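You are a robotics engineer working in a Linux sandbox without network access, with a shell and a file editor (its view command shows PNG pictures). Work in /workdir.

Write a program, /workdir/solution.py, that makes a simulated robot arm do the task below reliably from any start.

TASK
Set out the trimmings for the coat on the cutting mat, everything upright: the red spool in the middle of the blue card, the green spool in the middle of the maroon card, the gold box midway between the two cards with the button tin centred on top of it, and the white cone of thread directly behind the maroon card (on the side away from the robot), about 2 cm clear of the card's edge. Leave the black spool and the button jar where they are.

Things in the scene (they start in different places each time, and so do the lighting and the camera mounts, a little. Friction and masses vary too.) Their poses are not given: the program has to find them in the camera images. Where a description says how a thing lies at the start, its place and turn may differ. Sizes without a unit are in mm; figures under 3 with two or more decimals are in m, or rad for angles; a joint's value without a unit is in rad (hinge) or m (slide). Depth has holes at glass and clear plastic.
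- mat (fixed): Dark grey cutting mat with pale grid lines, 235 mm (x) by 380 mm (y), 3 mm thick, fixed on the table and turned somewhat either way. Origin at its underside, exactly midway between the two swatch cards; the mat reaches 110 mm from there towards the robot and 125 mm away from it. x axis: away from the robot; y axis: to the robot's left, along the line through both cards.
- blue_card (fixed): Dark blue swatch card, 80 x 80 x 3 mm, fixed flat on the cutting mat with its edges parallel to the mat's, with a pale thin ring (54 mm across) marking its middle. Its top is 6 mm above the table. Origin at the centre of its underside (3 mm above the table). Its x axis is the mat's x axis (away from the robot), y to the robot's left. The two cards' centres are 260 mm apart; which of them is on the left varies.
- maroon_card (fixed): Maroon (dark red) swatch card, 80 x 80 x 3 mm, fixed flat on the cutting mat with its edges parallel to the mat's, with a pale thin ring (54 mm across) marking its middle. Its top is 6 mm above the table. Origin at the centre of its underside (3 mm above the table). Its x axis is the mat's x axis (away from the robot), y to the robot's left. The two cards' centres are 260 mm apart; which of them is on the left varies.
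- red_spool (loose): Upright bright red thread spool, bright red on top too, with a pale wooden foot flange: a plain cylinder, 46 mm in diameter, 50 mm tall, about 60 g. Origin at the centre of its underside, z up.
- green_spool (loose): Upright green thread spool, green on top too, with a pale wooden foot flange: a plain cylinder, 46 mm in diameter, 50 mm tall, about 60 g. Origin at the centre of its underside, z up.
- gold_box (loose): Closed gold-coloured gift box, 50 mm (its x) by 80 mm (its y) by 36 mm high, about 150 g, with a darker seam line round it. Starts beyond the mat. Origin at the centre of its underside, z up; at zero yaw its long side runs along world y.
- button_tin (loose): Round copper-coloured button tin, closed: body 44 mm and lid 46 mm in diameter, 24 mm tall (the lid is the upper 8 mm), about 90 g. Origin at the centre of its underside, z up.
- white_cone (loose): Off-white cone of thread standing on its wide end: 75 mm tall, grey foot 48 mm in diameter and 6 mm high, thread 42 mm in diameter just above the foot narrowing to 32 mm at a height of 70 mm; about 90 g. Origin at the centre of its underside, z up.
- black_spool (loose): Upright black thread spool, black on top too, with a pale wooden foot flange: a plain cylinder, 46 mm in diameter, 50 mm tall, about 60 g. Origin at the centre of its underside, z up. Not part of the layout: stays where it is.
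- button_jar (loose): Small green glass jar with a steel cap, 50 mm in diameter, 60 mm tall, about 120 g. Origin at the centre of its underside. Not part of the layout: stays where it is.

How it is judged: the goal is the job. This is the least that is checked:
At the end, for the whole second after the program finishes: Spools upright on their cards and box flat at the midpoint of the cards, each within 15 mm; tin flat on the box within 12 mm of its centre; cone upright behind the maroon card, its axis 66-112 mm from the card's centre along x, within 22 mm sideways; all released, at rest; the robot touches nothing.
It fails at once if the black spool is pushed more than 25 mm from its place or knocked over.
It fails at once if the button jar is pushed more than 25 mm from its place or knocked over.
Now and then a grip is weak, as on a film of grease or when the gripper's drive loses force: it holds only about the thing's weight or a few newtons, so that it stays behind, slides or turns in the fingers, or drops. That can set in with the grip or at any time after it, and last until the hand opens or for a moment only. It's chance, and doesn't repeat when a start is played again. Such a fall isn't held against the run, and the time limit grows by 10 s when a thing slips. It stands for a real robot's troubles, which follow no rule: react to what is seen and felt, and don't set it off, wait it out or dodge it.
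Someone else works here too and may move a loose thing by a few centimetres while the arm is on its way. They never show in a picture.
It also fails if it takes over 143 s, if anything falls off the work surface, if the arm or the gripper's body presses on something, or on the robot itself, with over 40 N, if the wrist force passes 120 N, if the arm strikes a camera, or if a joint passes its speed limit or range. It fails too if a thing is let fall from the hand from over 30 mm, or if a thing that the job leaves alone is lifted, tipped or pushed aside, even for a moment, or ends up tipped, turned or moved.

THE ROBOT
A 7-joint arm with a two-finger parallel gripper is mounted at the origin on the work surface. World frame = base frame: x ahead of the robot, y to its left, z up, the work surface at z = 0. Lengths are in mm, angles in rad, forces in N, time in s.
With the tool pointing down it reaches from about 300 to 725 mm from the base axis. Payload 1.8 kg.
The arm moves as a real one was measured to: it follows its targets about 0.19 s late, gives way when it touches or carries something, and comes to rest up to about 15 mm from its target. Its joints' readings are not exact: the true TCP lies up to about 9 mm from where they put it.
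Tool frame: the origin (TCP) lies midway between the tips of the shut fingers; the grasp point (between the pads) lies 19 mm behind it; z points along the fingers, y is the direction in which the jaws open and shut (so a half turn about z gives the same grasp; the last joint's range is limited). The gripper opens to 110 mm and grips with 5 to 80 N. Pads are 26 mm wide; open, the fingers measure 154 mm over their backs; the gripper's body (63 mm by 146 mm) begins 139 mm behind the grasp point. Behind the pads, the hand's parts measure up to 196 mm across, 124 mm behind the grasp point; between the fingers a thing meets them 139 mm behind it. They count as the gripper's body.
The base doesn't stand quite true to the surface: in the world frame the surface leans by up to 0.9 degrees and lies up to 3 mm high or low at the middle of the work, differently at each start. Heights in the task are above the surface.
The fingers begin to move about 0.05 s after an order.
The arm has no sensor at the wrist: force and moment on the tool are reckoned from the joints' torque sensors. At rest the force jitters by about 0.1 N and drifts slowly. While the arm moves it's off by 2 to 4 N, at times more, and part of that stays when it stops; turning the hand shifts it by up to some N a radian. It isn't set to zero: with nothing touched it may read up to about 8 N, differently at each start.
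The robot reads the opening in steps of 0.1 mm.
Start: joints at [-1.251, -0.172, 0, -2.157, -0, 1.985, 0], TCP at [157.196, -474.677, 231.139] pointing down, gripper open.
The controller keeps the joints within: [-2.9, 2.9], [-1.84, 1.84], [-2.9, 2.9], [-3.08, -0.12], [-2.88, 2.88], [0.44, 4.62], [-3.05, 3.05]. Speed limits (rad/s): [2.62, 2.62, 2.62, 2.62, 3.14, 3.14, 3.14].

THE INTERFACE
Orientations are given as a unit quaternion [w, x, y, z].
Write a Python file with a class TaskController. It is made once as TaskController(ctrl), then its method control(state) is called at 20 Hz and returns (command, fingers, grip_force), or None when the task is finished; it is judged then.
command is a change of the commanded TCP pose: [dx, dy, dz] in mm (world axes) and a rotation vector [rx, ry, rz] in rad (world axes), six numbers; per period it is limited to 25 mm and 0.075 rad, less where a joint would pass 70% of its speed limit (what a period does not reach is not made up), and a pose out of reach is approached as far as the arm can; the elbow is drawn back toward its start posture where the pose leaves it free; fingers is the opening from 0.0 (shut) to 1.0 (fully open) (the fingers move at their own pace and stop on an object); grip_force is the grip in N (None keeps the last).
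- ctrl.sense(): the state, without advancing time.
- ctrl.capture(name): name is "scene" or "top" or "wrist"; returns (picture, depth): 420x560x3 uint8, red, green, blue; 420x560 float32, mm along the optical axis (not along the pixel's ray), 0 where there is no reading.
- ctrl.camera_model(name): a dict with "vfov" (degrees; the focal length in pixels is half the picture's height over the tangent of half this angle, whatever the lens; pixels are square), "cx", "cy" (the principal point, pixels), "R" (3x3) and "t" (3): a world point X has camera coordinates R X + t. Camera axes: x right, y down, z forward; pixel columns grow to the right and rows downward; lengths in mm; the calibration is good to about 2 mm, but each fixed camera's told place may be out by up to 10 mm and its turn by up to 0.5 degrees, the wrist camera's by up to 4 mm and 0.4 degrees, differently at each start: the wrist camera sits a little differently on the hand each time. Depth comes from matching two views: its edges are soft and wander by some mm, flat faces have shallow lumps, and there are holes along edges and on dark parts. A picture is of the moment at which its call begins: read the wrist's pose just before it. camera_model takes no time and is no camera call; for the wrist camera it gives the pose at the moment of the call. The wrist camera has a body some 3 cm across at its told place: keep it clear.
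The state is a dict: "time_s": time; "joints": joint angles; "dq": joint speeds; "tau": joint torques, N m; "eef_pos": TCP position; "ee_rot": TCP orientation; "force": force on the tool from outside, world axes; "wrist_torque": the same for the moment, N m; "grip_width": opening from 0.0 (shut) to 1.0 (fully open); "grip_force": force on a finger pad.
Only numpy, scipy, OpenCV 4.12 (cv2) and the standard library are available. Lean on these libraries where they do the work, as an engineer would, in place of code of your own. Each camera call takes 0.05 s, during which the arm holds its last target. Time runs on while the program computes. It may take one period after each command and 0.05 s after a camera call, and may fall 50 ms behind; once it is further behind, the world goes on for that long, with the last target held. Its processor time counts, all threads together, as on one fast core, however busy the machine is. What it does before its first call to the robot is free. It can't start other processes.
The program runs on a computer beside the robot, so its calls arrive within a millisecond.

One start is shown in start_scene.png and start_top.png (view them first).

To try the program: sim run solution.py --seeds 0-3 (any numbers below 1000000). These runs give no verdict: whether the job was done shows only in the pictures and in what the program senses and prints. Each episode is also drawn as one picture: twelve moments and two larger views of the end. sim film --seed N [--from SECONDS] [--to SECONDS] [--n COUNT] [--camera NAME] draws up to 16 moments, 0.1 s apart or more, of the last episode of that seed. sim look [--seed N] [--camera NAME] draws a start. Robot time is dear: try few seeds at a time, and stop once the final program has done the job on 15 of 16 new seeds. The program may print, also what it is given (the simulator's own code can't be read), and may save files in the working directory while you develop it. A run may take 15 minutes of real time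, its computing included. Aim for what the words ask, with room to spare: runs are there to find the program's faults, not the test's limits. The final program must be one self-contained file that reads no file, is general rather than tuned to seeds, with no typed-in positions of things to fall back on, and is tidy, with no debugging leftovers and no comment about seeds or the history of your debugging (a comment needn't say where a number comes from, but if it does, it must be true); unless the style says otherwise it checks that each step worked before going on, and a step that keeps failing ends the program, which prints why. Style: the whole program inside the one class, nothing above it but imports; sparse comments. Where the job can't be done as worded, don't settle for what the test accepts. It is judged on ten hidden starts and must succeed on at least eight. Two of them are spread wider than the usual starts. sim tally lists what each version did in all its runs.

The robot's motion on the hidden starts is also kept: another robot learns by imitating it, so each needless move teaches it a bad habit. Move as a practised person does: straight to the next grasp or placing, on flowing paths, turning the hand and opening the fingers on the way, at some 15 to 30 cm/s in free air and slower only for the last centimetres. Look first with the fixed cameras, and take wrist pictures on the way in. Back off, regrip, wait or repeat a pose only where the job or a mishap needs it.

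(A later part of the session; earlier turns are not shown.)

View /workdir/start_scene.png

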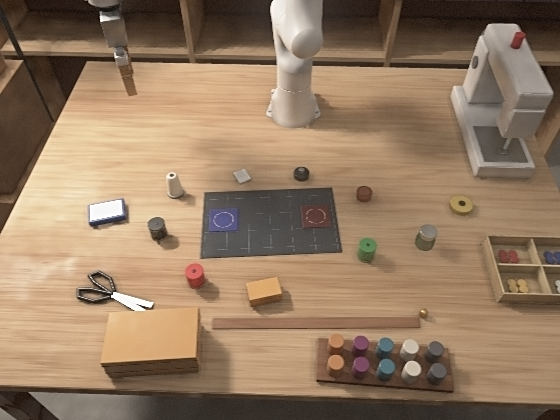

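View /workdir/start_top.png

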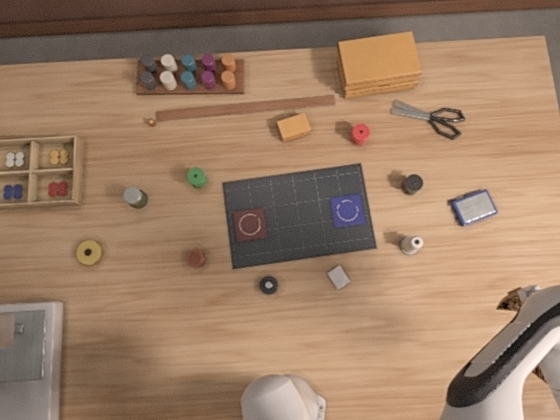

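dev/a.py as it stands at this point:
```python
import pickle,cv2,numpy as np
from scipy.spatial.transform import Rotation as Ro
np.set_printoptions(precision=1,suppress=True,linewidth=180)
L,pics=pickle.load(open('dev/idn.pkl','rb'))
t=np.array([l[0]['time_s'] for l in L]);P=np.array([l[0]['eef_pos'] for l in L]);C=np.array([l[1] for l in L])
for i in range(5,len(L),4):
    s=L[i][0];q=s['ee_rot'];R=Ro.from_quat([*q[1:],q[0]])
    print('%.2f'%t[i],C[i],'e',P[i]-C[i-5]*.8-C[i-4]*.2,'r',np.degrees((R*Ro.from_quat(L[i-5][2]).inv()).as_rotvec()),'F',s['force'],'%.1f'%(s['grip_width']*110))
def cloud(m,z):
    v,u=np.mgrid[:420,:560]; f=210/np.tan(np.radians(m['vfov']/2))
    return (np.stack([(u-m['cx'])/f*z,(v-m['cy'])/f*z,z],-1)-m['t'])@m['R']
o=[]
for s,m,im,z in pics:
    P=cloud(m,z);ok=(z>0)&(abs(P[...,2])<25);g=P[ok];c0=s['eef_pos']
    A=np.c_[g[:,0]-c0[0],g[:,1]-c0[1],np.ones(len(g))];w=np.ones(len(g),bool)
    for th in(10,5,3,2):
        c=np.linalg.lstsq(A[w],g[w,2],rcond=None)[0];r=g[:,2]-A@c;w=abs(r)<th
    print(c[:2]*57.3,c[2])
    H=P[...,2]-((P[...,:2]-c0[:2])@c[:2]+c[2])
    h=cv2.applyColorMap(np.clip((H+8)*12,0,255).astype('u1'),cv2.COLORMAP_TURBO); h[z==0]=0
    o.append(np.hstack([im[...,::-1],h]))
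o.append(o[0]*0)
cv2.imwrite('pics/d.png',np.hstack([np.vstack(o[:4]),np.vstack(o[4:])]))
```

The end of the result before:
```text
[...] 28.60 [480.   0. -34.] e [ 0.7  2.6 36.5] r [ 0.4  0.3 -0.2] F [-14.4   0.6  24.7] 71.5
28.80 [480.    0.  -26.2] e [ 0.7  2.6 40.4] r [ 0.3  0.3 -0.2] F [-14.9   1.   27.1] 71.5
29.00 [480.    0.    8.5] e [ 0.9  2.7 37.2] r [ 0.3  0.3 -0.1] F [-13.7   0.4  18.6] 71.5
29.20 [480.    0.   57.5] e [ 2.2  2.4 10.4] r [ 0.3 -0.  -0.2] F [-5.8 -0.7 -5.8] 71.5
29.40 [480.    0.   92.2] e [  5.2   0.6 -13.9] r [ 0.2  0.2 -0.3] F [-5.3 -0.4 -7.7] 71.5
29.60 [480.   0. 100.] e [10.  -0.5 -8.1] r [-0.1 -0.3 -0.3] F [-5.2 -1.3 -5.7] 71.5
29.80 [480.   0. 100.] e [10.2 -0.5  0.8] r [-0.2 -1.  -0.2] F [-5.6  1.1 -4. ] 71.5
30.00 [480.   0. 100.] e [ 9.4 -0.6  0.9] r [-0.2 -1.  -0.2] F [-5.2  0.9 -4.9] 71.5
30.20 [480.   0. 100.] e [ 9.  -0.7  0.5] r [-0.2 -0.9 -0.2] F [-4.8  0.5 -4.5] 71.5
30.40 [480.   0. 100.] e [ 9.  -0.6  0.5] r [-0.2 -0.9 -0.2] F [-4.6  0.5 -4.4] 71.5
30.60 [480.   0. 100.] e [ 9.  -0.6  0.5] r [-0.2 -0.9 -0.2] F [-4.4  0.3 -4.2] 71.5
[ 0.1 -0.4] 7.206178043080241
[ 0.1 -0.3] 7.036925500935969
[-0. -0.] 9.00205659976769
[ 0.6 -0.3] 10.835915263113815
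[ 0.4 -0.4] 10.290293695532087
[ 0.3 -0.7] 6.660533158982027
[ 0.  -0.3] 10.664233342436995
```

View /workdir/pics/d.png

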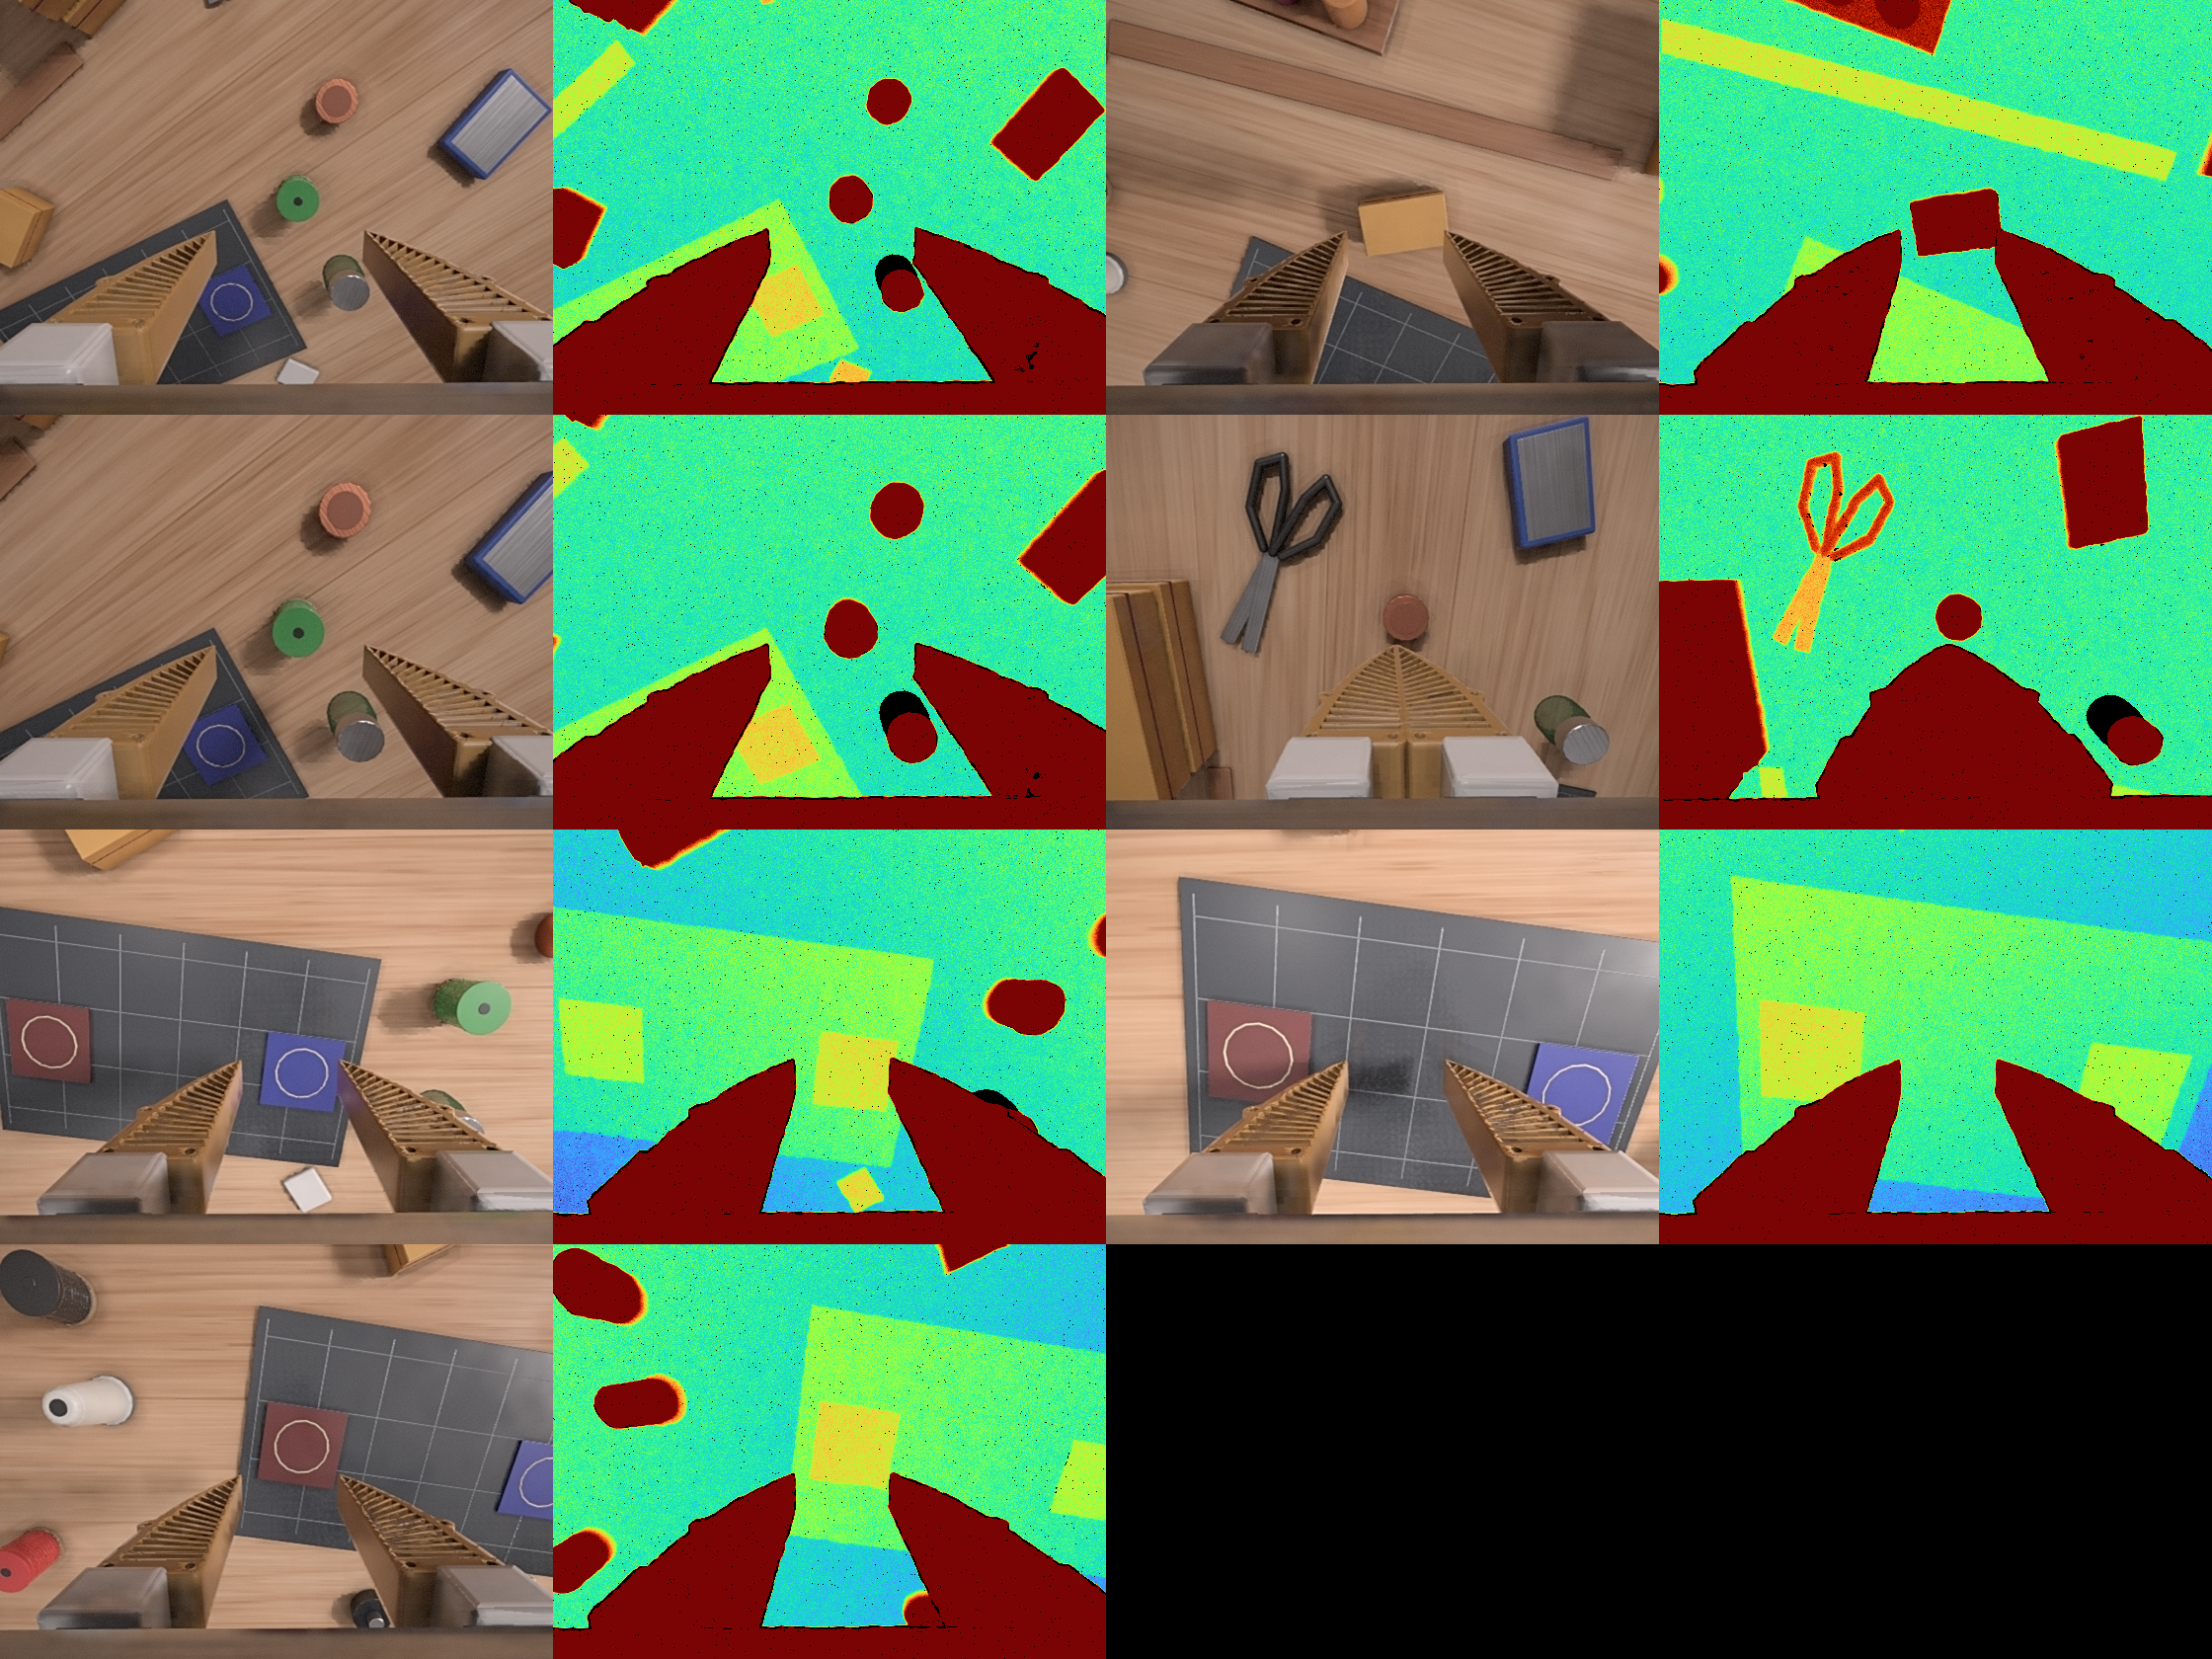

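```bash
cd /workdir; cat > dev/c.py <<'E'
import pickle,cv2,numpy as np
from scipy.spatial.transform import Rotation as Ro
np.set_printoptions(precision=1,suppress=True,linewidth=160)
D=[pickle.load(open('data/s%02d.pkl'%k,'rb')) for k in range(12)]
def cloud(m,z):
    v,u=np.mgrid[:420,:560]; f=210/np.tan(np.radians(m['vfov']/2))
    return (np.stack([(u-m['cx'])/f*z,(v-m['cy'])/f*z,z],-1)-m['t'])@m['R']
for k,d in enumerate(D):
    s=d['state'];q=s['ee_rot'];R=Ro.from_quat([*q[1:],q[0]]).as_matrix()
    m,im,z=d['wrist']
    T=(cloud(m,z)-s['eef_pos'])@R
    ok=cv2.erode(((z>0)&(T[...,2]<30)).astype('u1'),np.ones((5,5)))>0
    F=T[ok]
    g=F[(F[:,2]>-90)&(F[:,2]<-20)]
    i=g[abs(g[:,0])<7]
    a,b=np.median(i[i[:,1]>0,1]),np.median(i[i[:,1]<0,1])
    x=np.percentile(g[:,0],90)
    blk=F[(abs(F[:,1]-(a+b)/2)>58)&(abs(F[:,1]-(a+b)/2)<75)&(F[:,2]<-100)&(F[:,0]<x-3)]
    body=F[(abs(F[:,1])<30)]
    print(k,np.array([(a+b)/2,a-b,x]),np.percentile(blk[:,2],[25,50,75]),np.percentile(body[:,2],[25,50,75]),np.percentile(body[:,0],[25,50,75]),np.percentile(F[:,2],99.9).round(1))
    if k==0:
        o=[cv2.applyColorMap(np.clip(v,0,255).astype('u1'),cv2.COLORMAP_TURBO) for v in((T[...,2]+180)*2.5,(T[...,0]+20)*4)]
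        cv2.imwrite('pics/d.png',np.hstack(o))
E
python3 dev/c.py
```

View /workdir/pics/d.png

```text
0 [ -0.4 110.   12.2] [-132.9 -126.3 -125.3] [-169.8 -168.  -166. ] [23.7 24.  24.3] -12.2
1 [ -4.2 110.1  12.7] [-132.4 -125.6 -124.7] [-170.1 -168.2 -165.9] [24.3 24.6 24.9] -12.3
2 [ -0.8 110.3  11.3] [-130.1 -124.2 -123.4] [-168.7 -166.8 -164.6] [22.7 23.  23.4] -12.0
3 [ -0.6 109.8  17.4] [-129.7 -123.8 -122.9] [-173.3 -170.1 -166.2] [28.7 29.  29.3] -12.5
4 [ -1.4 109.8  14.5] [-133.2 -127.  -126.1] [-171.8 -169.7 -167.3] [26.1 26.4 26.8] -13.3
5 [ -1.4 110.   15.3] [-127.  -121.7 -121. ] [-171.6 -168.4 -164.5] [26.7 27.1 27.4] -9.4
6 [ -2.5 109.8  14.3] [-132.  -126.  -125.2] [-171.6 -169.3 -166.8] [25.9 26.3 26.6] -13.0
7 [ -2.8 110.3  13.2] [-132.  -125.8 -124.8] [-170.5 -168.4 -166.1] [24.7 25.  25.4] -12.2
8 [ -0.3 110.2  13.9] [-135.4 -128.2 -127.1] [-171.7 -169.8 -167.9] [25.7 26.  26.3] -14.6
9 [  0.3 110.3  14.2] [-133.6 -126.3 -125. ] [-171.  -168.9 -166.6] [25.3 25.6 25.9] -12.7
10 [ -4.  110.1  12. ] [-128.9 -122.7 -121.9] [-169.  -166.6 -163.8] [23.5 23.8 24.1] -10.2
11 [ -0.2 109.8  11.3] [-130.4 -123.9 -122.8] [-168.8 -166.6 -164.3] [22.8 23.1 23.4] -11.8
```

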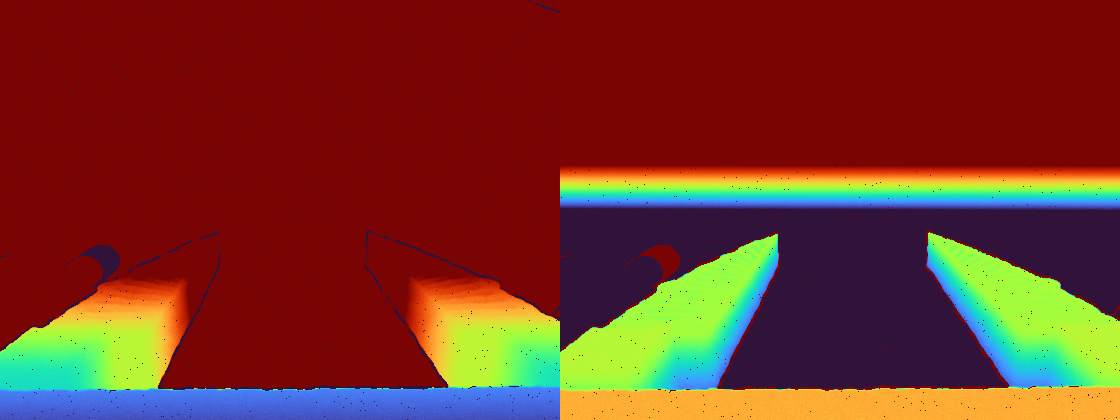

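```bash
cd /workdir; cat > solution.py <<'E'
from collections import deque
from itertools import permutations
from types import SimpleNamespace as Record

import cv2
import numpy as np
from scipy.spatial.transform import Rotation


class TaskController:
    """Poses are [x, y, height above the table, yaw, pitch]; the job is a generator, one step a period."""

    # height, half sizes of the top face, footprint radius, gripped width, fingertip height
    SHAPES = {
        "gold_box": (36, (40, 25), 47, 50, 9),
        "red_spool": (50, (23,), 23, 46, 14),
        "green_spool": (50, (23,), 23, 46, 14),
        "white_cone": (73, (16,), 24, 38, 32),
        "button_tin": (24, (23,), 23, 46, 6),
        "black_spool": (50, (23,), 23, 46, None),
        "button_jar": (60, (24,), 25, 50, None),
        "blue_card": (3, (40, 40), 57, 80, None),
        "maroon_card": (3, (40, 40), 57, 80, None),
    }
    JOBS = ("gold_box", "red_spool", "green_spool", "white_cone", "button_tin")
    CARDS = ("blue_card", "maroon_card")
    PERIOD, STROKE, GRIP, PLAY = 0.05, 110.0, 30.0, 30.0
    SPEED, TURN_RATE = 260.0, 1.0
    TOLERANCE, TRIES, TIME_LIMIT = 8.0, 5, 135.0

    class Abort(Exception):
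        pass

    def __init__(self, ctrl):
        cv2.setNumThreads(1)
        self.ctrl = ctrl
        self.state = ctrl.sense()
        self.things = {
            name: Record(name=name, height=h, half=half, radius=r, width=w, tips=tips,
                         xy=None, yaw=0.0, base=0.0, seen=-1.0)
            for name, (h, half, r, w, tips) in self.SHAPES.items()}
        self.mat, self.mat_yaw, self.mat_seen = None, 0.0, False
        self.mat_in, self.planes, self.rays = {}, {}, {}
        self.plane = np.zeros(3)
        self.mount = np.zeros(3)
        self.clutter = np.zeros((0, 3))
        self.held = None
        self.opening = self.STROKE
        self.next_look = 0.0

        self.cmd_pos = np.array(self.state["eef_pos"], float)
        self.cmd_rot = self._tool_rotation(self.state)
        ahead = self.cmd_rot.apply([1, 0, 0])
        self.ref = np.r_[self.cmd_pos, np.arctan2(ahead[1], ahead[0]), 0.0]
        self.weights = np.hanning(11)[1:-1] / np.hanning(11).sum()
        self.sent = deque([(-1.0, self.ref)], maxlen=12)
        self.loads = deque([self.state["force"][2]], maxlen=10)
        self.bias = np.zeros(6)
        self.pressing = False
        self.clock = 0.0
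        self._halt()
        self.job = self._job()

    def control(self, state):
        self.state = state
        self.loads.append(state["force"][2])
        try:
            next(self.job)
        except StopIteration:
            return None
        except self.Abort as reason:
            print("Stopped:", reason)
            return None
        return self._servo(), self.opening / self.STROKE, self.GRIP

    # ---- the job

    def _job(self):
        self._survey()
        tries = dict.fromkeys(self.JOBS, 0)
        while True:
            thing = self._next_thing()
            if thing is None:
                yield from self._rise(150)
                yield from self._check_layout()
                if self._next_thing() is None:
                    print("Done: everything is in its place.")
                    return
                continue
            tries[thing.name] += 1
            if tries[thing.name] > self.TRIES or self.state["time_s"] > self.TIME_LIMIT:
                yield from self._rise(150)
                raise self.Abort(f"could not get the {thing.name} to its place")
            if (yield from self._pick(thing)):
                yield from self._place(thing)

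    def _destination(self, thing):
        """Where the thing belongs: x, y and the height of what it stands on."""
        if thing.name == "gold_box":
            return np.r_[self.mat, 3.0]
        if thing.name == "button_tin":
            box = self.things["gold_box"]
            return np.r_[box.xy, box.base + box.height]
        card = self.things["blue_card" if thing.name == "red_spool" else "maroon_card"]
        if thing.name == "white_cone":
            return np.r_[card.xy + (40 + 20 + thing.radius) * self._unit(self.mat_yaw), 3.0]
        return np.r_[card.xy, 6.0]

    def _in_place(self, thing):
        return np.linalg.norm(np.r_[thing.xy, thing.base] - self._destination(thing)) < self.TOLERANCE

    def _next_thing(self):
        todo = [self.things[n] for n in self.JOBS if not self._in_place(self.things[n])]
        if not todo or todo[0].name == "gold_box":
            return todo[0] if todo else None

        def empty_travel(order):
            starts = [self.ref[:2]] + [self._destination(t)[:2] for t in order]
            return sum(np.linalg.norm(t.xy - start) for t, start in zip(order, starts))

        return min(permutations(todo), key=empty_travel)[0]

    def _pick(self, thing):
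        opening = thing.width + self.PLAY
        planned = self._plan_grasp(thing, opening)
        aim, load = planned, self.loads[-1]
        started = self.state["time_s"]
        while not self._arrived(2.5):
            yield
            pose = self._measured()
            above = pose[2] - thing.base - thing.height
            distance = np.linalg.norm(pose[:2] - thing.xy)
            if pose[2] > self.route_clear or distance < 40:
                self.opening = opening
            if above > 15:
                load = np.median(self.loads)
            elif distance < 40 and self.loads[-1] - load > 10:
                print(f"The fingers met something beside the {thing.name}.")
                yield from self._search(thing)
                return False
            if self.state["time_s"] < self.next_look or (distance < 10 and above < -5):
                continue
            self._look()
            if distance < 60 and self._in_place(thing) and thing.seen > started:
                self._halt()
                return False
            if distance < 15 and above < 30 and thing.seen < max(started, self.state["time_s"] - 1.0):
                print(f"The {thing.name} is not where it was.")
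                yield from self._search(thing)
                return False
            goal = self._grasp_pose(thing, aim[3])
            if np.linalg.norm(goal[:2] - planned[:2]) > 14 or abs(goal[3] - planned[3]) > 0.25:
                if distance < 120 and self.lead[2] < thing.base + thing.height + 20:
                    self._halt()
                planned = aim = self._plan_grasp(thing, opening)
            else:
                self._nudge(goal - aim)
                aim = goal

        self.opening = 0.0
        widths = deque(maxlen=3)
        for _ in range(24):
            yield
            widths.append(self._width())
            if len(widths) == 3 and np.ptp(widths) < 1.0 and widths[0] < opening - 5:
                break
        foot = np.r_[thing.xy, thing.base + self._floor(thing.xy)]
        self.held = Record(thing=thing, tilt=0.0, foot=self._to_tool(foot, self.state) * [1, 0, 1])
        if abs(self._width() - thing.width) < 8 and self._look():
            return True
        print(f"Missed the {thing.name}.")
        yield from self._release(opening)
        yield from self._search(thing)
        return False

    def _place(self, thing):
        held, gripped = self.held, Record(**vars(self.held))
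        spot = None
        aim = planned = self._plan_placing(self._destination(thing))
        load = np.median(self.loads)
        while not self._arrived(np.inf):
            yield
            pose = self._measured()
            distance = np.linalg.norm(pose[:2] - aim[:2])
            landing = distance < 15 and not self.route[2:]
            self.pressing = landing and pose[2] < aim[2] + 8
            if not self.pressing:
                load = np.median(self.loads)
            if landing and self.loads[-1] - load > (3.5 if self.pressing else 8.0):
                break
            holding = self._width() > thing.width - 12
            if holding and (self.state["time_s"] < self.next_look or self.pressing):
                continue
            if not (holding and self._look()):
                print(f"The {thing.name} slipped out of the fingers.")
                self._halt()
                thing.xy = pose[:2]
                yield from self._release(thing.width + self.PLAY)
                yield from self._search(thing)
                return
            slid = np.linalg.norm(held.foot - gripped.foot) > 7
            if slid and spot is None and distance > 90:
                print(f"The {thing.name} is sliding in the fingers: setting it down for a new grip.")
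                self._halt()
                spot = self._free_spot(thing)
                aim = planned = self._plan_placing(spot)
                continue
            goal = self._placing_pose(self._destination(thing) if spot is None else spot, aim[3])
            if np.linalg.norm(goal[:2] - planned[:2]) > 20:
                aim = planned = self._plan_placing(self._destination(thing) if spot is None else spot)
            else:
                self._nudge(goal - aim)
                aim = goal

        self._halt(self._measured()[2] - 1.0)
        target = self._destination(thing) if spot is None else spot
        thing.xy, thing.base, thing.yaw = target[:2].copy(), target[2], aim[3]
        yield from self._release(thing.width + self.PLAY)
        self._look()
        if thing.seen < self.state["time_s"]:
            yield from self._search(thing)

    def _release(self, opening):
        self.opening, self.held = opening, None
        for _ in range(20):
            yield
            if self._width() > opening - 6:
                break
        self.pressing = False

    def _rise(self, height):
        self._halt()
        pose = self.lead.copy()
        pose[2] = max(pose[2], height)
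        self.route = [(pose, 200.0, 1.0)]
        while not self._arrived(np.inf):
            yield
            if self.state["time_s"] >= self.next_look:
                self._look()

    def _search(self, thing):
        """Find a thing again after a mishap."""
        since = self.state["time_s"]
        yield from self._rise(110)
        self._look()
        if thing.seen > since:
            return
        for camera in ("top", "scene"):
            if self._find(thing, self._capture(camera)):
                return
        raise self.Abort(f"the {thing.name} is nowhere to be seen standing")

    def _check_layout(self):
        views = [self._capture("scene"), self._capture("top")]
        for name in self.JOBS:
            thing = self.things[name]
            hits = [self._locate(view, thing, thing.xy, 70) for view in views]
            hits = [hit for hit in hits if hit]
            if hits and min(np.linalg.norm(hit.xy - thing.xy) for hit in hits) > self.TOLERANCE + 2:
                self._note(thing, hits[-1])
        yield

    # ---- planning

    def _obstacles(self, without):
        """Points on the tops of everything that stands on the table."""
        points = [self.clutter]
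        angles = np.linspace(0, 2 * np.pi, 20, endpoint=False)
        ring = np.c_[np.cos(angles), np.sin(angles)]
        for thing in self.things.values():
            if thing is without or thing.xy is None or thing.name in self.CARDS:
                continue
            outline = ring * thing.radius
            if len(thing.half) == 2:
                outline = ring / abs(ring).max(1, keepdims=True) * thing.half @ self._turn(thing.yaw).T
            outline = np.vstack([outline, outline / 2]) + thing.xy
            points.append(np.c_[outline, np.full(len(outline), thing.base + thing.height + 2)])
        return np.vstack(points)

    def _clearance(self, pose, opening, obstacles):
        """Room left round the tapered fingers and the hand behind them."""
        near = obstacles[np.linalg.norm(obstacles[:, :2] - pose[:2], axis=1) < 260]
        x, y, z = self._rotation(pose).apply(near - pose[:3], inverse=True).T
        back = opening / 2 + 8 + 0.37 * np.maximum(-z, 0)
        fingers = [abs(x) - 14, abs(y) - back, 3 * z]
        body = [abs(x - 30) - 65, abs(y) - 98, z + 135]
        return min(np.linalg.norm(np.maximum(part, 0), axis=0).min(initial=99) for part in (fingers, body))

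    def _best_pose(self, poses, opening, obstacles):
        def cost(pose):
            twist = abs(pose[3] - np.arctan2(pose[1], pose[0]))
            tight = max(0, 26 - self._clearance(pose, opening, obstacles))
            return abs(pose[3] - self.lead[3]) + 0.15 * tight + 0.4 * max(0, twist - 1.2) + 100 * (twist > 2.5)

        return min(poses, key=cost)

    def _grasp_pose(self, thing, yaw):
        if len(thing.half) == 2:
            yaw = thing.yaw + np.pi * np.round((yaw - thing.yaw) / np.pi)
        return np.r_[thing.xy, thing.base + thing.tips, yaw, 0.0]

    def _placing_pose(self, target, yaw):
        held = self.held
        if len(held.thing.half) == 2:
            square = self.mat_yaw + np.pi / 2
            yaw = square + np.pi * np.round((yaw - square) / np.pi)
        pose = np.r_[target, yaw, -held.tilt if abs(held.tilt) > 0.06 else 0.0]
        pose[:3] -= self._rotation(pose).apply(held.foot)
        return pose

    def _plan_grasp(self, thing, opening):
        obstacles = self._obstacles(thing)
        yaws = self.lead[3] + np.radians(np.arange(-180, 180, 12))
        goal = self._best_pose([self._grasp_pose(thing, yaw) for yaw in yaws], opening, obstacles)
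        top = thing.base + thing.height
        self._plan_route(goal, top + 32, self._obstacles(None), (14, max(opening, self.opening) / 2 + 16), 0.0, 80)
        self.route += [(np.r_[goal[:2], goal[2] + 16, goal[3:]], 140.0, 1.0), (goal, 70.0, 1.0)]
        return goal

    def _plan_placing(self, target):
        thing = self.held.thing
        obstacles = self._obstacles(thing)
        yaws = self.lead[3] + np.radians(np.arange(-180, 180, 12))
        goal = self._best_pose([self._placing_pose(target, yaw) for yaw in yaws], thing.width + self.PLAY, obstacles)
        hang = goal[2] - target[2]
        extent = (thing.half[0] if len(thing.half) == 2 else thing.radius, thing.width / 2 + 14)
        self._plan_route(goal, goal[2] + 22, obstacles, extent, hang, hang + 34)
        self.route += [(goal + [0, 0, 9, 0, 0], 80.0, 1.0), (goal - [0, 0, 11, 0, 0], 32.0, 1.0)]
        return goal

    def _plan_route(self, goal, arrival, obstacles, extent, hang, cruise):
        """An arc to a point above the goal, over or round whatever is in the way."""
        start = self.lead
        chord = goal[:2] - start[:2]
        length = np.linalg.norm(chord)
        s = np.linspace(0, 1, int(length / 16) + 3)
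        side = np.array([-chord[1], chord[0]]) / max(length, 1.0)
        angles = start[3:] + np.minimum(s / 0.9, 1)[:, None] * (goal[3:] - start[3:])
        cos, sin = np.cos(angles[:, :1]), np.sin(angles[:, :1])
        obstacles = obstacles[np.linalg.norm(obstacles[:, :2] - start[:2] - chord / 2, axis=1) < length / 2 + 110]
        margin = 8 + 12 * np.minimum(np.minimum(s, 1 - s) * length / 50, 1)[:, None]
        best = None
        for bulge in (0, 30, -30, 60, -60, 90, -90, 120, -120):
            if abs(bulge) > 0.3 * length:
                break
            xy = start[:2] + np.outer(s, chord) + np.outer(4 * s * (1 - s) * bulge, side)
            dx, dy = obstacles[:, 0] - xy[:, :1], obstacles[:, 1] - xy[:, 1:]
            gap = np.hypot(np.maximum(abs(dx * cos + dy * sin) - extent[0], 0),
                           np.maximum(abs(dy * cos - dx * sin) - extent[1], 0))
            need = np.where(gap < margin, obstacles[:, 2] + hang + 22, 0).max(1, initial=0)
            need[0] = max(need[0], start[2], hang + 24)
            need[-1] = max(need[-1], arrival)
            inner = np.minimum(s, 1 - s) * length > 60
            need[inner] = np.maximum(need[inner], cruise)
            height = np.max([np.interp(s, [0, s[i], 1], need[[0, i, -1]]) for i in range(1, len(s) - 1)], axis=0)
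            height = np.minimum(np.maximum.accumulate(height), np.maximum.accumulate(height[::-1])[::-1])
            reach = np.linalg.norm(xy, axis=1)
            cost = (np.linalg.norm(np.diff(xy, axis=0), axis=1).sum() + 2.5 * height.max()
                    + 3 * max(0, min(330, reach[0], reach[-1]) - reach.min())
                    + 5 * max(0, reach.max() - max(690, reach[0], reach[-1])))
            if best is None or cost < best[0]:
                best = cost, np.c_[xy, height, angles]
        path = best[1]
        self.route_clear = path[0, 2] - 15
        self.route = [(path[0], 180.0, 0.0)]
        self.route += [(pose, min(self.SPEED, 130 + 2.5 * (1 - u) * length), u) for pose, u in zip(path[1:], s[1:])]

    def _free_spot(self, thing):
        obstacles = self._obstacles(thing)
        grid = np.mgrid[-150:151:10, -150:151:10].reshape(2, -1).T
        for xy in self.lead[:2] + grid[np.argsort(np.linalg.norm(grid, axis=1))]:
            levels = self._support(xy + thing.radius * np.array([[1, 0], [0, 1], [-1, 0], [0, -1]]))
            if (np.ptp(levels) == 0 and 320 < np.linalg.norm(xy) < 700
                    and np.linalg.norm(obstacles[:, :2] - xy, axis=1).min() > thing.radius + 25):
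                return np.r_[xy, levels[0]]
        return self._destination(thing)

    # ---- motion: a lead point runs along the route, and its smoothed trail is what the arm follows

    def _halt(self, height=None):
        self.lead = self.ref - [0, 0, self._floor(self.ref), 0, 0]
        if height is not None:
            self.lead[2] = height
        self.route = []
        self.trail = deque([self._world(self.lead)] * len(self.weights), maxlen=len(self.weights))
        self.rested = 0.0

    def _nudge(self, change):
        """Bend what is left of the route so that it ends at a corrected goal."""
        done = min(self.route[0][2] if self.route else 1.0, 0.95)
        self.route = [(pose + change * max(u - done, 0) / (1 - done), speed, u) for pose, speed, u in self.route]
        if not self.route:
            self.lead = self.lead + change

    def _advance(self):
        time = self.PERIOD
        while self.route and time > 0:
            pose, speed, _ = self.route[0]
            step = pose - self.lead
            needed = max(np.linalg.norm(step[:3]) / speed, np.linalg.norm(step[3:]) / self.TURN_RATE, 1e-6)
            self.lead = self.lead + step * min(1.0, time / needed)
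            if needed <= time:
                self.route.pop(0)
            time -= needed
        self.rested = 0.0 if self.route else self.rested + self.PERIOD
        self.trail.append(self._world(self.lead))
        self.ref = self.weights @ np.array(self.trail)

    def _arrived(self, tolerance):
        if self.route or self.rested < 0.4:
            return False
        error = np.linalg.norm(self.state["eef_pos"] - self._world(self.lead)[:3])
        return error < tolerance or self.rested > 0.9 or (self.rested > 0.6 and error < 2 * tolerance)

    def _servo(self):
        state = self.ctrl.sense()
        now = state["time_s"]
        for _ in range(int(np.clip(round((now - self.clock) / self.PERIOD), 1, 2))):
            previous = self.ref
            self._advance()
        self.clock = now

        # Friction holds the arm off its targets: compare it with where they were one lag ago.
        times, poses = np.array([t for t, _ in self.sent]), np.array([p for _, p in self.sent])
        expected = np.array([np.interp(now - np.linspace(0.13, 0.31, 4), times, column).mean() for column in poses.T])
        error = np.r_[expected[:3] - state["eef_pos"],
                      (self._rotation(expected) * self._tool_rotation(state).inv()).as_rotvec()]
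        if self.pressing:
            error[2] = 0.0
        limit = np.array([20, 20, 15, 0.06, 0.06, 0.06])
        self.bias = np.clip(self.bias + 2.5 * self.PERIOD * error, -limit, limit)
        correction = self.bias + 0.3 * np.clip(error, -limit, limit)
        self.sent.append((now, self.ref))

        # A target given just before a picture is held for two periods, so it is set a little ahead.
        target = self.ref + (self.ref - previous) * 0.5 * (now + 1.2 * self.PERIOD >= self.next_look)
        move = target[:3] + correction[:3] - self.cmd_pos
        turn = (Rotation.from_rotvec(correction[3:]) * self._rotation(target) * self.cmd_rot.inv()).as_rotvec()
        move *= min(1.0, 22.0 / max(np.linalg.norm(move), 1e-9))
        turn *= min(1.0, 0.072 / max(np.linalg.norm(turn), 1e-9))
        self.cmd_pos = self.cmd_pos + move
        self.cmd_rot = Rotation.from_rotvec(turn) * self.cmd_rot
        return np.r_[move, turn]

    # ---- perception

    def _survey(self):
        self._calibrate_wrist()
        views = [self._capture("top"), self._capture("scene")]
        cards = [self.things[name] for name in self.CARDS]
        for view in views:
            centres = self._find_cards(view)
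            if centres is not None:
                self.mat_in[view.camera] = centres.mean(0)
                if self.mat is None:
                    self.mat = centres.mean(0)
                    for card, xy in zip(cards, centres):
                        card.xy = xy
                    self._set_mat(self.mat, centres)
            view.offset = self._offset(view.camera)
        if self.mat is None:
            raise self.Abort("the two cards cannot be found")
        for thing in self.things.values():
            if thing not in cards and not any(self._find(thing, view) for view in views) and thing.tips:
                raise self.Abort(f"the {thing.name} cannot be found")
        self._map_clutter(views[0])

    def _calibrate_wrist(self):
        """The open fingers show how far the wrist camera sits from its told place."""
        view = self._capture("wrist")
        points = self._to_tool(self._points(view, 2), view.state)
        points = points[cv2.erode(np.uint8((view.depth > 0) & (view.height > 100)), np.ones((5, 5)))[::2, ::2] > 0]
        points = points[(points[:, 2] > -90) & (points[:, 2] < -20)]
        inner = points[abs(points[:, 0]) < 7, 1]
        mount = np.array([np.percentile(points[:, 0], 90) - 13.5,
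                          (np.median(inner[inner > 0]) + np.median(inner[inner < 0])) / 2, 0.0])
        self.mount = np.clip(np.nan_to_num(mount), -5, 5)

    def _capture(self, camera):
        state, model = self.ctrl.sense(), self.ctrl.camera_model(camera)
        picture, depth = self.ctrl.capture(camera)
        rotation = np.asarray(model["R"])
        view = Record(camera=camera, state=state, picture=picture, depth=depth, rotation=rotation,
                      origin=-rotation.T @ model["t"], offset=self._offset(camera),
                      centre=np.array([model["cx"], model["cy"]]),
                      focal=depth.shape[0] / 2 / np.tan(np.radians(model["vfov"]) / 2))
        if camera not in self.rays:
            rows, columns = np.indices(depth.shape)
            self.rays[camera] = np.float32(np.dstack([(np.dstack([columns, rows]) - view.centre) / view.focal,
                                                      np.ones(depth.shape)]))
        if camera == "wrist":
            view.origin = view.origin - self._tool_rotation(state).apply(self.mount)
            view.plane = self.plane = self._fit_table(view)
        else:
            if camera not in self.planes:
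                self.planes[camera] = self._fit_table(view)
            view.plane = self.planes[camera]
        normal = np.r_[-view.plane[:2], 1.0]
        view.height = depth * (self.rays[camera] @ np.float32(rotation @ normal))
        view.height += normal @ view.origin - view.plane[2]
        return view

    def _offset(self, camera):
        """What to add to a fixed camera's positions, so that the mat lies where the arm finds it."""
        return self.mat - self.mat_in[camera] if camera in self.mat_in else np.zeros(2)

    def _points(self, view, stride):
        rays = self.rays[view.camera][::stride, ::stride]
        return (rays * view.depth[::stride, ::stride, None]) @ view.rotation + view.origin

    def _fit_table(self, view):
        points = self._points(view, 7).reshape(-1, 3)
        points = points[(abs(points[:, 2]) < 35) & (np.linalg.norm(points[:, :2], axis=1) < 850)]
        if len(points) < 300:
            return self.plane
        terms = np.c_[points[:, :2], np.ones(len(points))]
        z = points[:, 2] - self._support(points[:, :2] + view.offset)
        plane = np.array([0, 0, np.median(z)])
        for band in (10, 5, 3, 2.5):
            flat = abs(z - terms @ plane) < band
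            plane = np.linalg.lstsq(terms[flat], z[flat], rcond=None)[0]
        return plane

    def _support(self, xy):
        """Height of the table, mat or card at these places."""
        if self.mat is None:
            return np.zeros(np.shape(xy)[:-1])
        x, y = ((xy - self.mat) @ self._turn(self.mat_yaw)).T
        return 3.0 * ((x > -110) & (x < 125) & (abs(y) < 190)) + 3.0 * ((abs(x) < 40) & (abs(abs(y) - 130) < 40))

    def _set_mat(self, centre, centres=None):
        if centres is not None:
            across = (centres[0] - centres[1]) * np.sign(centres[0][1] - centres[1][1])
            self.mat_yaw = np.arctan2(-across[0], across[1])
        shift = centre - self.mat
        left = 130 * self._unit(self.mat_yaw + np.pi / 2)
        for thing in self.things.values():
            if thing.name in self.CARDS:
                thing.xy = centre + left * np.sign((thing.xy - self.mat) @ left)
                thing.yaw, thing.base = self.mat_yaw, 3.0
            elif thing.xy is not None:
                thing.xy = thing.xy + shift
        self.clutter[:, :2] += shift
        self.mat = centre

    def _find_cards(self, view):
        cards = [self.things[name] for name in self.CARDS]
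        hits = [self._locate(view, card, None, quality=0.3) for card in cards]
        if not all(hits):
            return None
        across = hits[0].xy - hits[1].xy
        if abs(np.linalg.norm(across) - 260) > 25:
            return None
        yaw = np.arctan2(-across[0], across[1])
        hits = [self._locate(view, card, hit.xy, 15, yaw=yaw, quality=0.3) or hit for card, hit in zip(cards, hits)]
        return np.array([hit.xy for hit in hits])

    def _find(self, thing, view):
        """Search the whole workspace for a standing thing."""
        bases = [0.0, 4.5] + [39.0] * (thing.name == "button_tin")
        for base in bases:
            hit = self._locate(view, thing, None, base=base, quality=0.5)
            if hit:
                self._note(thing, self._locate(view, thing, hit.xy, 10, base=base, yaw=hit.yaw, quality=0.5) or hit)
                return True
        return False

    def _note(self, thing, hit):
        thing.xy, thing.yaw = hit.xy, hit.yaw
        thing.base = hit.base if hit.base > 20 else float(self._support(hit.xy))

    def _map_clutter(self, view):
        points = self._points(view, 1) + np.r_[view.offset, 0]
        arm = self.state["eef_pos"][:2]
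        along = np.clip(points[..., :2] @ arm / (arm @ arm), 0, 1)
        robot = (view.height > 40) & (np.linalg.norm(points[..., :2] - along[..., None] * arm, axis=2) < 150)
        tall = cv2.morphologyEx(np.uint8((view.height > 10) & (view.depth > 0)), cv2.MORPH_OPEN, np.ones((3, 3))) > 0
        tall &= cv2.dilate(np.uint8(robot), np.ones((13, 13))) == 0
        points = np.c_[points[tall][:, :2], view.height[tall]]
        points = points[np.linalg.norm(points[:, :2], axis=1) < 900]
        for thing in self.things.values():
            if thing.xy is not None and thing.name not in self.CARDS:
                points = points[np.linalg.norm(points[:, :2] - thing.xy, axis=1) > thing.radius + 11]
        points = points[np.argsort(-points[:, 2])]
        self.clutter = points[np.unique(np.round(points[:, :2] / 10) @ [1000, 1], return_index=True)[1]]

    def _look(self):
        """Update the scene from a wrist picture. False if what should be in the hand is not."""
        view = self._capture("wrist")
        now, hand = view.state["time_s"], view.state["eef_pos"][:2]
        self.next_look = now + 0.29
        cards = [self.things[name] for name in self.CARDS]
        sightings = []
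        for card in cards:
            distance = np.linalg.norm(card.xy - hand)
            hit = distance < 240 and self._locate(view, card, card.xy, 14 if self.mat_seen else 35)
            if hit:
                sightings.append((hit.xy, hit.xy - card.xy, 1 / (distance + 60) ** 2))
        if sightings:
            centres, shifts, weights = map(np.array, zip(*sightings))
            shift = np.average(shifts, axis=0, weights=weights) * (0.7 if self.mat_seen else 1.0)
            self._set_mat(self.mat + shift, centres if len(centres) == 2 else None)
            self.mat_seen = True
        for thing in self.things.values():
            if thing in cards or thing.xy is None or (self.held and thing is self.held.thing):
                continue
            hit = np.linalg.norm(thing.xy - hand) < 200 and self._locate(view, thing, thing.xy, 66)
            if hit:
                self._note(thing, hit)
                thing.seen = now
        return self.held is None or self._measure_held(view)

    def _measure_held(self, view):
        """Fit the held thing's top face in the strip between the fingers."""
        held = self.held
        points = self._to_tool(self._points(view, 1)[(view.depth > 0) & (view.depth < 270)], view.state)
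        x, y, z = points.T
        points = points[(abs(y) < 6) & (abs(x) < 65) & (z > -110) & (z < 3 + 40 * abs(held.tilt))][:, ::2]
        if len(points) < 60:
            return False
        tilts = held.tilt + np.radians(np.arange(-40, 41, 2))
        levels = points @ np.array([np.sin(tilts), -np.cos(tilts)])
        counts = [np.convolve(np.bincount(np.int32(column + 200), minlength=400), [1, 2, 1], "same") for column in levels.T]
        index, level = np.unravel_index(np.argmax(counts), np.shape(counts))
        face = points[abs(levels[:, index] + 199.5 - level) < 2.5]
        tilt = tilts[index]
        up, along = np.array([np.sin(tilt), -np.cos(tilt)]), np.array([np.cos(tilt), np.sin(tilt)])
        ends = np.percentile(face @ along, [1, 99])
        if ends[1] - ends[0] < held.thing.half[0]:
            return False
        foot = ends.mean() * along + (np.median(face @ up) - held.thing.height) * up
        held.foot, held.tilt = np.array([foot[0], 0.0, foot[1]]), tilt
        return True

    @staticmethod
    def _has_colour(name, pixels):
        r, g, b = np.moveaxis(pixels / (pixels.sum(-1, keepdims=True) + 1.0), -1, 0)
        if name == "red_spool":
            return (r - g > 0.12) & (g - b < 0.4 * (r - g))
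        if name == "green_spool":
            return g - np.maximum(r, b) > 0.03
        if name == "blue_card":
            return b - np.maximum(r, g) > 0.04
        if name == "maroon_card":
            return (r - g > 0.075) & (g - b < 0.3 * (r - g))
        if name == "button_tin":
            return (r - g > 0.05) & (r - g > 0.9 * (g - b))
        if name == "gold_box":
            return (r - b > 0.08) & (g - b > 0.4 * (r - g))
        return abs(r - g) < 0.1 if name != "black_spool" else (r - g < 0.1) & (g - r < 0.02)

    def _locate(self, view, thing, around, reach=0, base=None, yaw=None, quality=0.7):
        """Match a thing's top face, in the plane of that face; hidden pixels count neither way."""
        is_card = thing.name in self.CARDS
        base = 3.0 if is_card else thing.base if base is None else base
        yaw = thing.yaw if yaw is None else yaw
        top, rim = base + thing.height, 8
        size = np.linalg.norm(thing.half) + rim
        if around is None:
            cell, corner, counts = 3.0, np.array([130.0, -630.0]), (235, 420)
        else:
            cell, corner = 1.5, around - reach - size
            counts = (int(2 * (reach + size) / cell) + 1,) * 2
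        axes = np.array([[cell, 0, corner[0] - view.offset[0]], [0, cell, corner[1] - view.offset[1]]])
        axes = np.vstack([axes, view.plane[:2] @ axes + [0, 0, view.plane[2] + top]])
        axes[:, 2] -= view.origin
        lens = np.array([[view.focal, 0, view.centre[0]], [0, view.focal, view.centre[1]], [0, 0, 1]])

        def rectify(image, mode=cv2.INTER_NEAREST):
            return cv2.warpPerspective(image, lens @ view.rotation @ axes, counts, flags=mode | cv2.WARP_INVERSE_MAP)

        rise, valid = rectify(view.height) - top, rectify(view.depth) > 0
        hidden = cv2.dilate(np.uint8(valid & (rise > 7)), np.ones((3, 3))) > 0
        known = np.float32(valid & ~hidden)
        face = (rise > (-9 if is_card else -5)) & self._has_colour(thing.name, rectify(view.picture, cv2.INTER_LINEAR))
        evidence = known * np.where(face, 1, -1).astype(np.float32)
        if (evidence > 0).sum() * cell ** 2 < 300:
            return None
        border = int(size / cell)
        grid = np.dstack(np.mgrid[-border:border + 1, -border:border + 1][::-1]) * cell

        def match(angle):
            if len(thing.half) == 1:
                outside = np.linalg.norm(grid, axis=2) - thing.half[0]
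            else:
                outside = (abs(grid @ self._turn(angle)) - thing.half).max(2)
            template = np.float32(np.clip(-2 * outside / cell, -1, 1) * (outside < rim))
            scores = cv2.matchTemplate(evidence, template, cv2.TM_CCORR)
            if around is None:
                rows, columns = np.indices(scores.shape) + border
                scores[np.hypot(corner[0] + columns * cell, corner[1] + rows * cell) > 790] = -1e4
            # Empty table earns the rim's share anywhere; the face itself has to be there.
            scores += cv2.matchTemplate(np.maximum(evidence, 0), np.maximum(template, 0), cv2.TM_CCORR)
            return scores.max(), angle, scores, template

        best = match(yaw)
        if thing.name == "gold_box":
            for step in (1.05, 0.35, 0.12) if around is None else (0.3, 0.15, 0.07, 0.035):
                best = max([best, match(best[1] - step), match(best[1] + step)], key=lambda m: m[0])
        _, yaw, scores, template = best
        row, column = np.unravel_index(scores.argmax(), scores.shape)
        if not (2 <= row < scores.shape[0] - 2 and 2 <= column < scores.shape[1] - 2):
            return None
        window = np.s_[row:row + len(template), column:column + len(template)]
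        parts = [template > 0.9, template < -0.9]
        shown = [known[window][part].mean() for part in parts]
        agree = [(evidence[window] * template)[part].sum() / max(known[window][part].sum(), 1) for part in parts]
        lines = scores[row, column - 2:column + 3], scores[row - 2:row + 3, column]
        sharp = min(line[2] - max(line[0], line[4]) for line in lines) * cell
        if min(shown) < 0.3 or min(agree) < quality or sharp < 12:
            return None
        fine = [0.5 * (line[1] - line[3]) / (line[1] - 2 * line[2] + line[3] - 1e-6) for line in lines]
        return Record(xy=corner + (np.array([column, row]) + border + fine) * cell, yaw=yaw, base=base)

    # ---- frames

    def _floor(self, xy):
        return self.plane @ [xy[0], xy[1], 1.0]

    def _world(self, pose):
        return pose + [0, 0, self._floor(pose), 0, 0]

    def _measured(self):
        position = self.state["eef_pos"]
        return position - np.array([0, 0, self._floor(position)])

    def _width(self):
        return self.state["grip_width"] * self.STROKE

    def _to_tool(self, points, state):
        return (points - state["eef_pos"]) @ self._tool_rotation(state).as_matrix()

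    @staticmethod
    def _tool_rotation(state):
        return Rotation.from_quat(np.roll(state["ee_rot"], -1))

    @staticmethod
    def _rotation(pose):
        return Rotation.from_euler("ZYX", [pose[3], pose[4], np.pi])

    @staticmethod
    def _unit(angle):
        return np.array([np.cos(angle), np.sin(angle)])

    @staticmethod
    def _turn(angle):
        return np.array([[np.cos(angle), -np.sin(angle)], [np.sin(angle), np.cos(angle)]])
E
sed -i 's/thing not in cards and/thing.name not in self.CARDS and/; s/if thing in cards or/if thing.name in self.CARDS or/' solution.py
cat > dev/off.py <<'E'
import pickle,sys,time,numpy as np,cv2,glob
sys.path.insert(0,'.')
from solution import TaskController
np.set_printoptions(precision=1,suppress=True,linewidth=200)
class C:
    def __init__(s,d): s.d=d
    def sense(s): return s.d['state']
    def camera_model(s,n): return s.d[n][0]
    def capture(s,n): return s.d[n][1],s.d[n][2]
for f in sorted(glob.glob('data/s*.pkl')):
    d=pickle.load(open(f,'rb'));t=TaskController(C(d));t0=time.process_time()
    try: t._survey()
    except t.Abort as e: print(f,e);continue
    print(f,'%.2f'%(time.process_time()-t0),t.mat,np.degrees(t.mat_yaw).round(1),len(t.clutter),{k:v.round(1) for k,v in t.mat_in.items()},t.mount)
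    v=t._capture('scene');o=[]
    for n,th in t.things.items():
        a=th.xy
        h=t._locate(v,th,a,40,quality=.5) if a is not None else None
        o.append('%s %s %s'%(n[:3]+n[-3:],None if a is None else a.round(),(h.xy-a).round() if h else None))
    print('   ',' | '.join(o[:7]),np.degrees(t.things['gold_box'].yaw).round())
E
python3 dev/off.py
```

```text
data/s00.pkl the two cards cannot be found
data/s01.pkl 0.32 [463.8 119.4] 7.8 968 {'scene': array([463.8, 119.4])} [-0.8 -4.1  0. ]
    golbox [638. -79.] None | redool [ 627. -355.] [ 0. -0.] | greool [ 399. -411.] None | whione [ 472. -369.] [ 19. -14.] | buttin [582. 388.] [ 16. -17.] | blaool [471. 410.] None | butjar [342. 377.] None 69.0
data/s02.pkl the two cards cannot be found
data/s03.pkl the two cards cannot be found
data/s04.pkl the two cards cannot be found
data/s05.pkl the two cards cannot be found
data/s06.pkl the two cards cannot be found
data/s07.pkl 0.38 [448.7  78.8] 5.1 881 {'scene': array([448.7,  78.8])} [-0.3 -2.8  0. ]
    golbox [648.  -8.] [17.  4.] | redool [588. 301.] [14.  2.] | greool [301. 321.] [15.  4.] | whione [ 370. -365.] None | buttin [532. 378.] [13.  2.] | blaool [ 538. -408.] [-0. -0.] | butjar [ 623. -316.] [-1. -0.] 87.0
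data/s08.pkl the white_cone cannot be found
data/s09.pkl the two cards cannot be found
data/s10.pkl 0.29 [484.3 -33.4] -6.3 906 {'scene': array([484.3, -33.4])} [-1.5 -4.   0. ]
    golbox [693.  38.] [8. 8.] | redool [ 455. -317.] None | greool [ 299. -307.] [10.  8.] | whione [563. 240.] [ 9. 10.] | buttin [472. 428.] None | blaool [404. 271.] None | butjar [ 612. -326.] None 49.0
data/s11.pkl the two cards cannot be found
```

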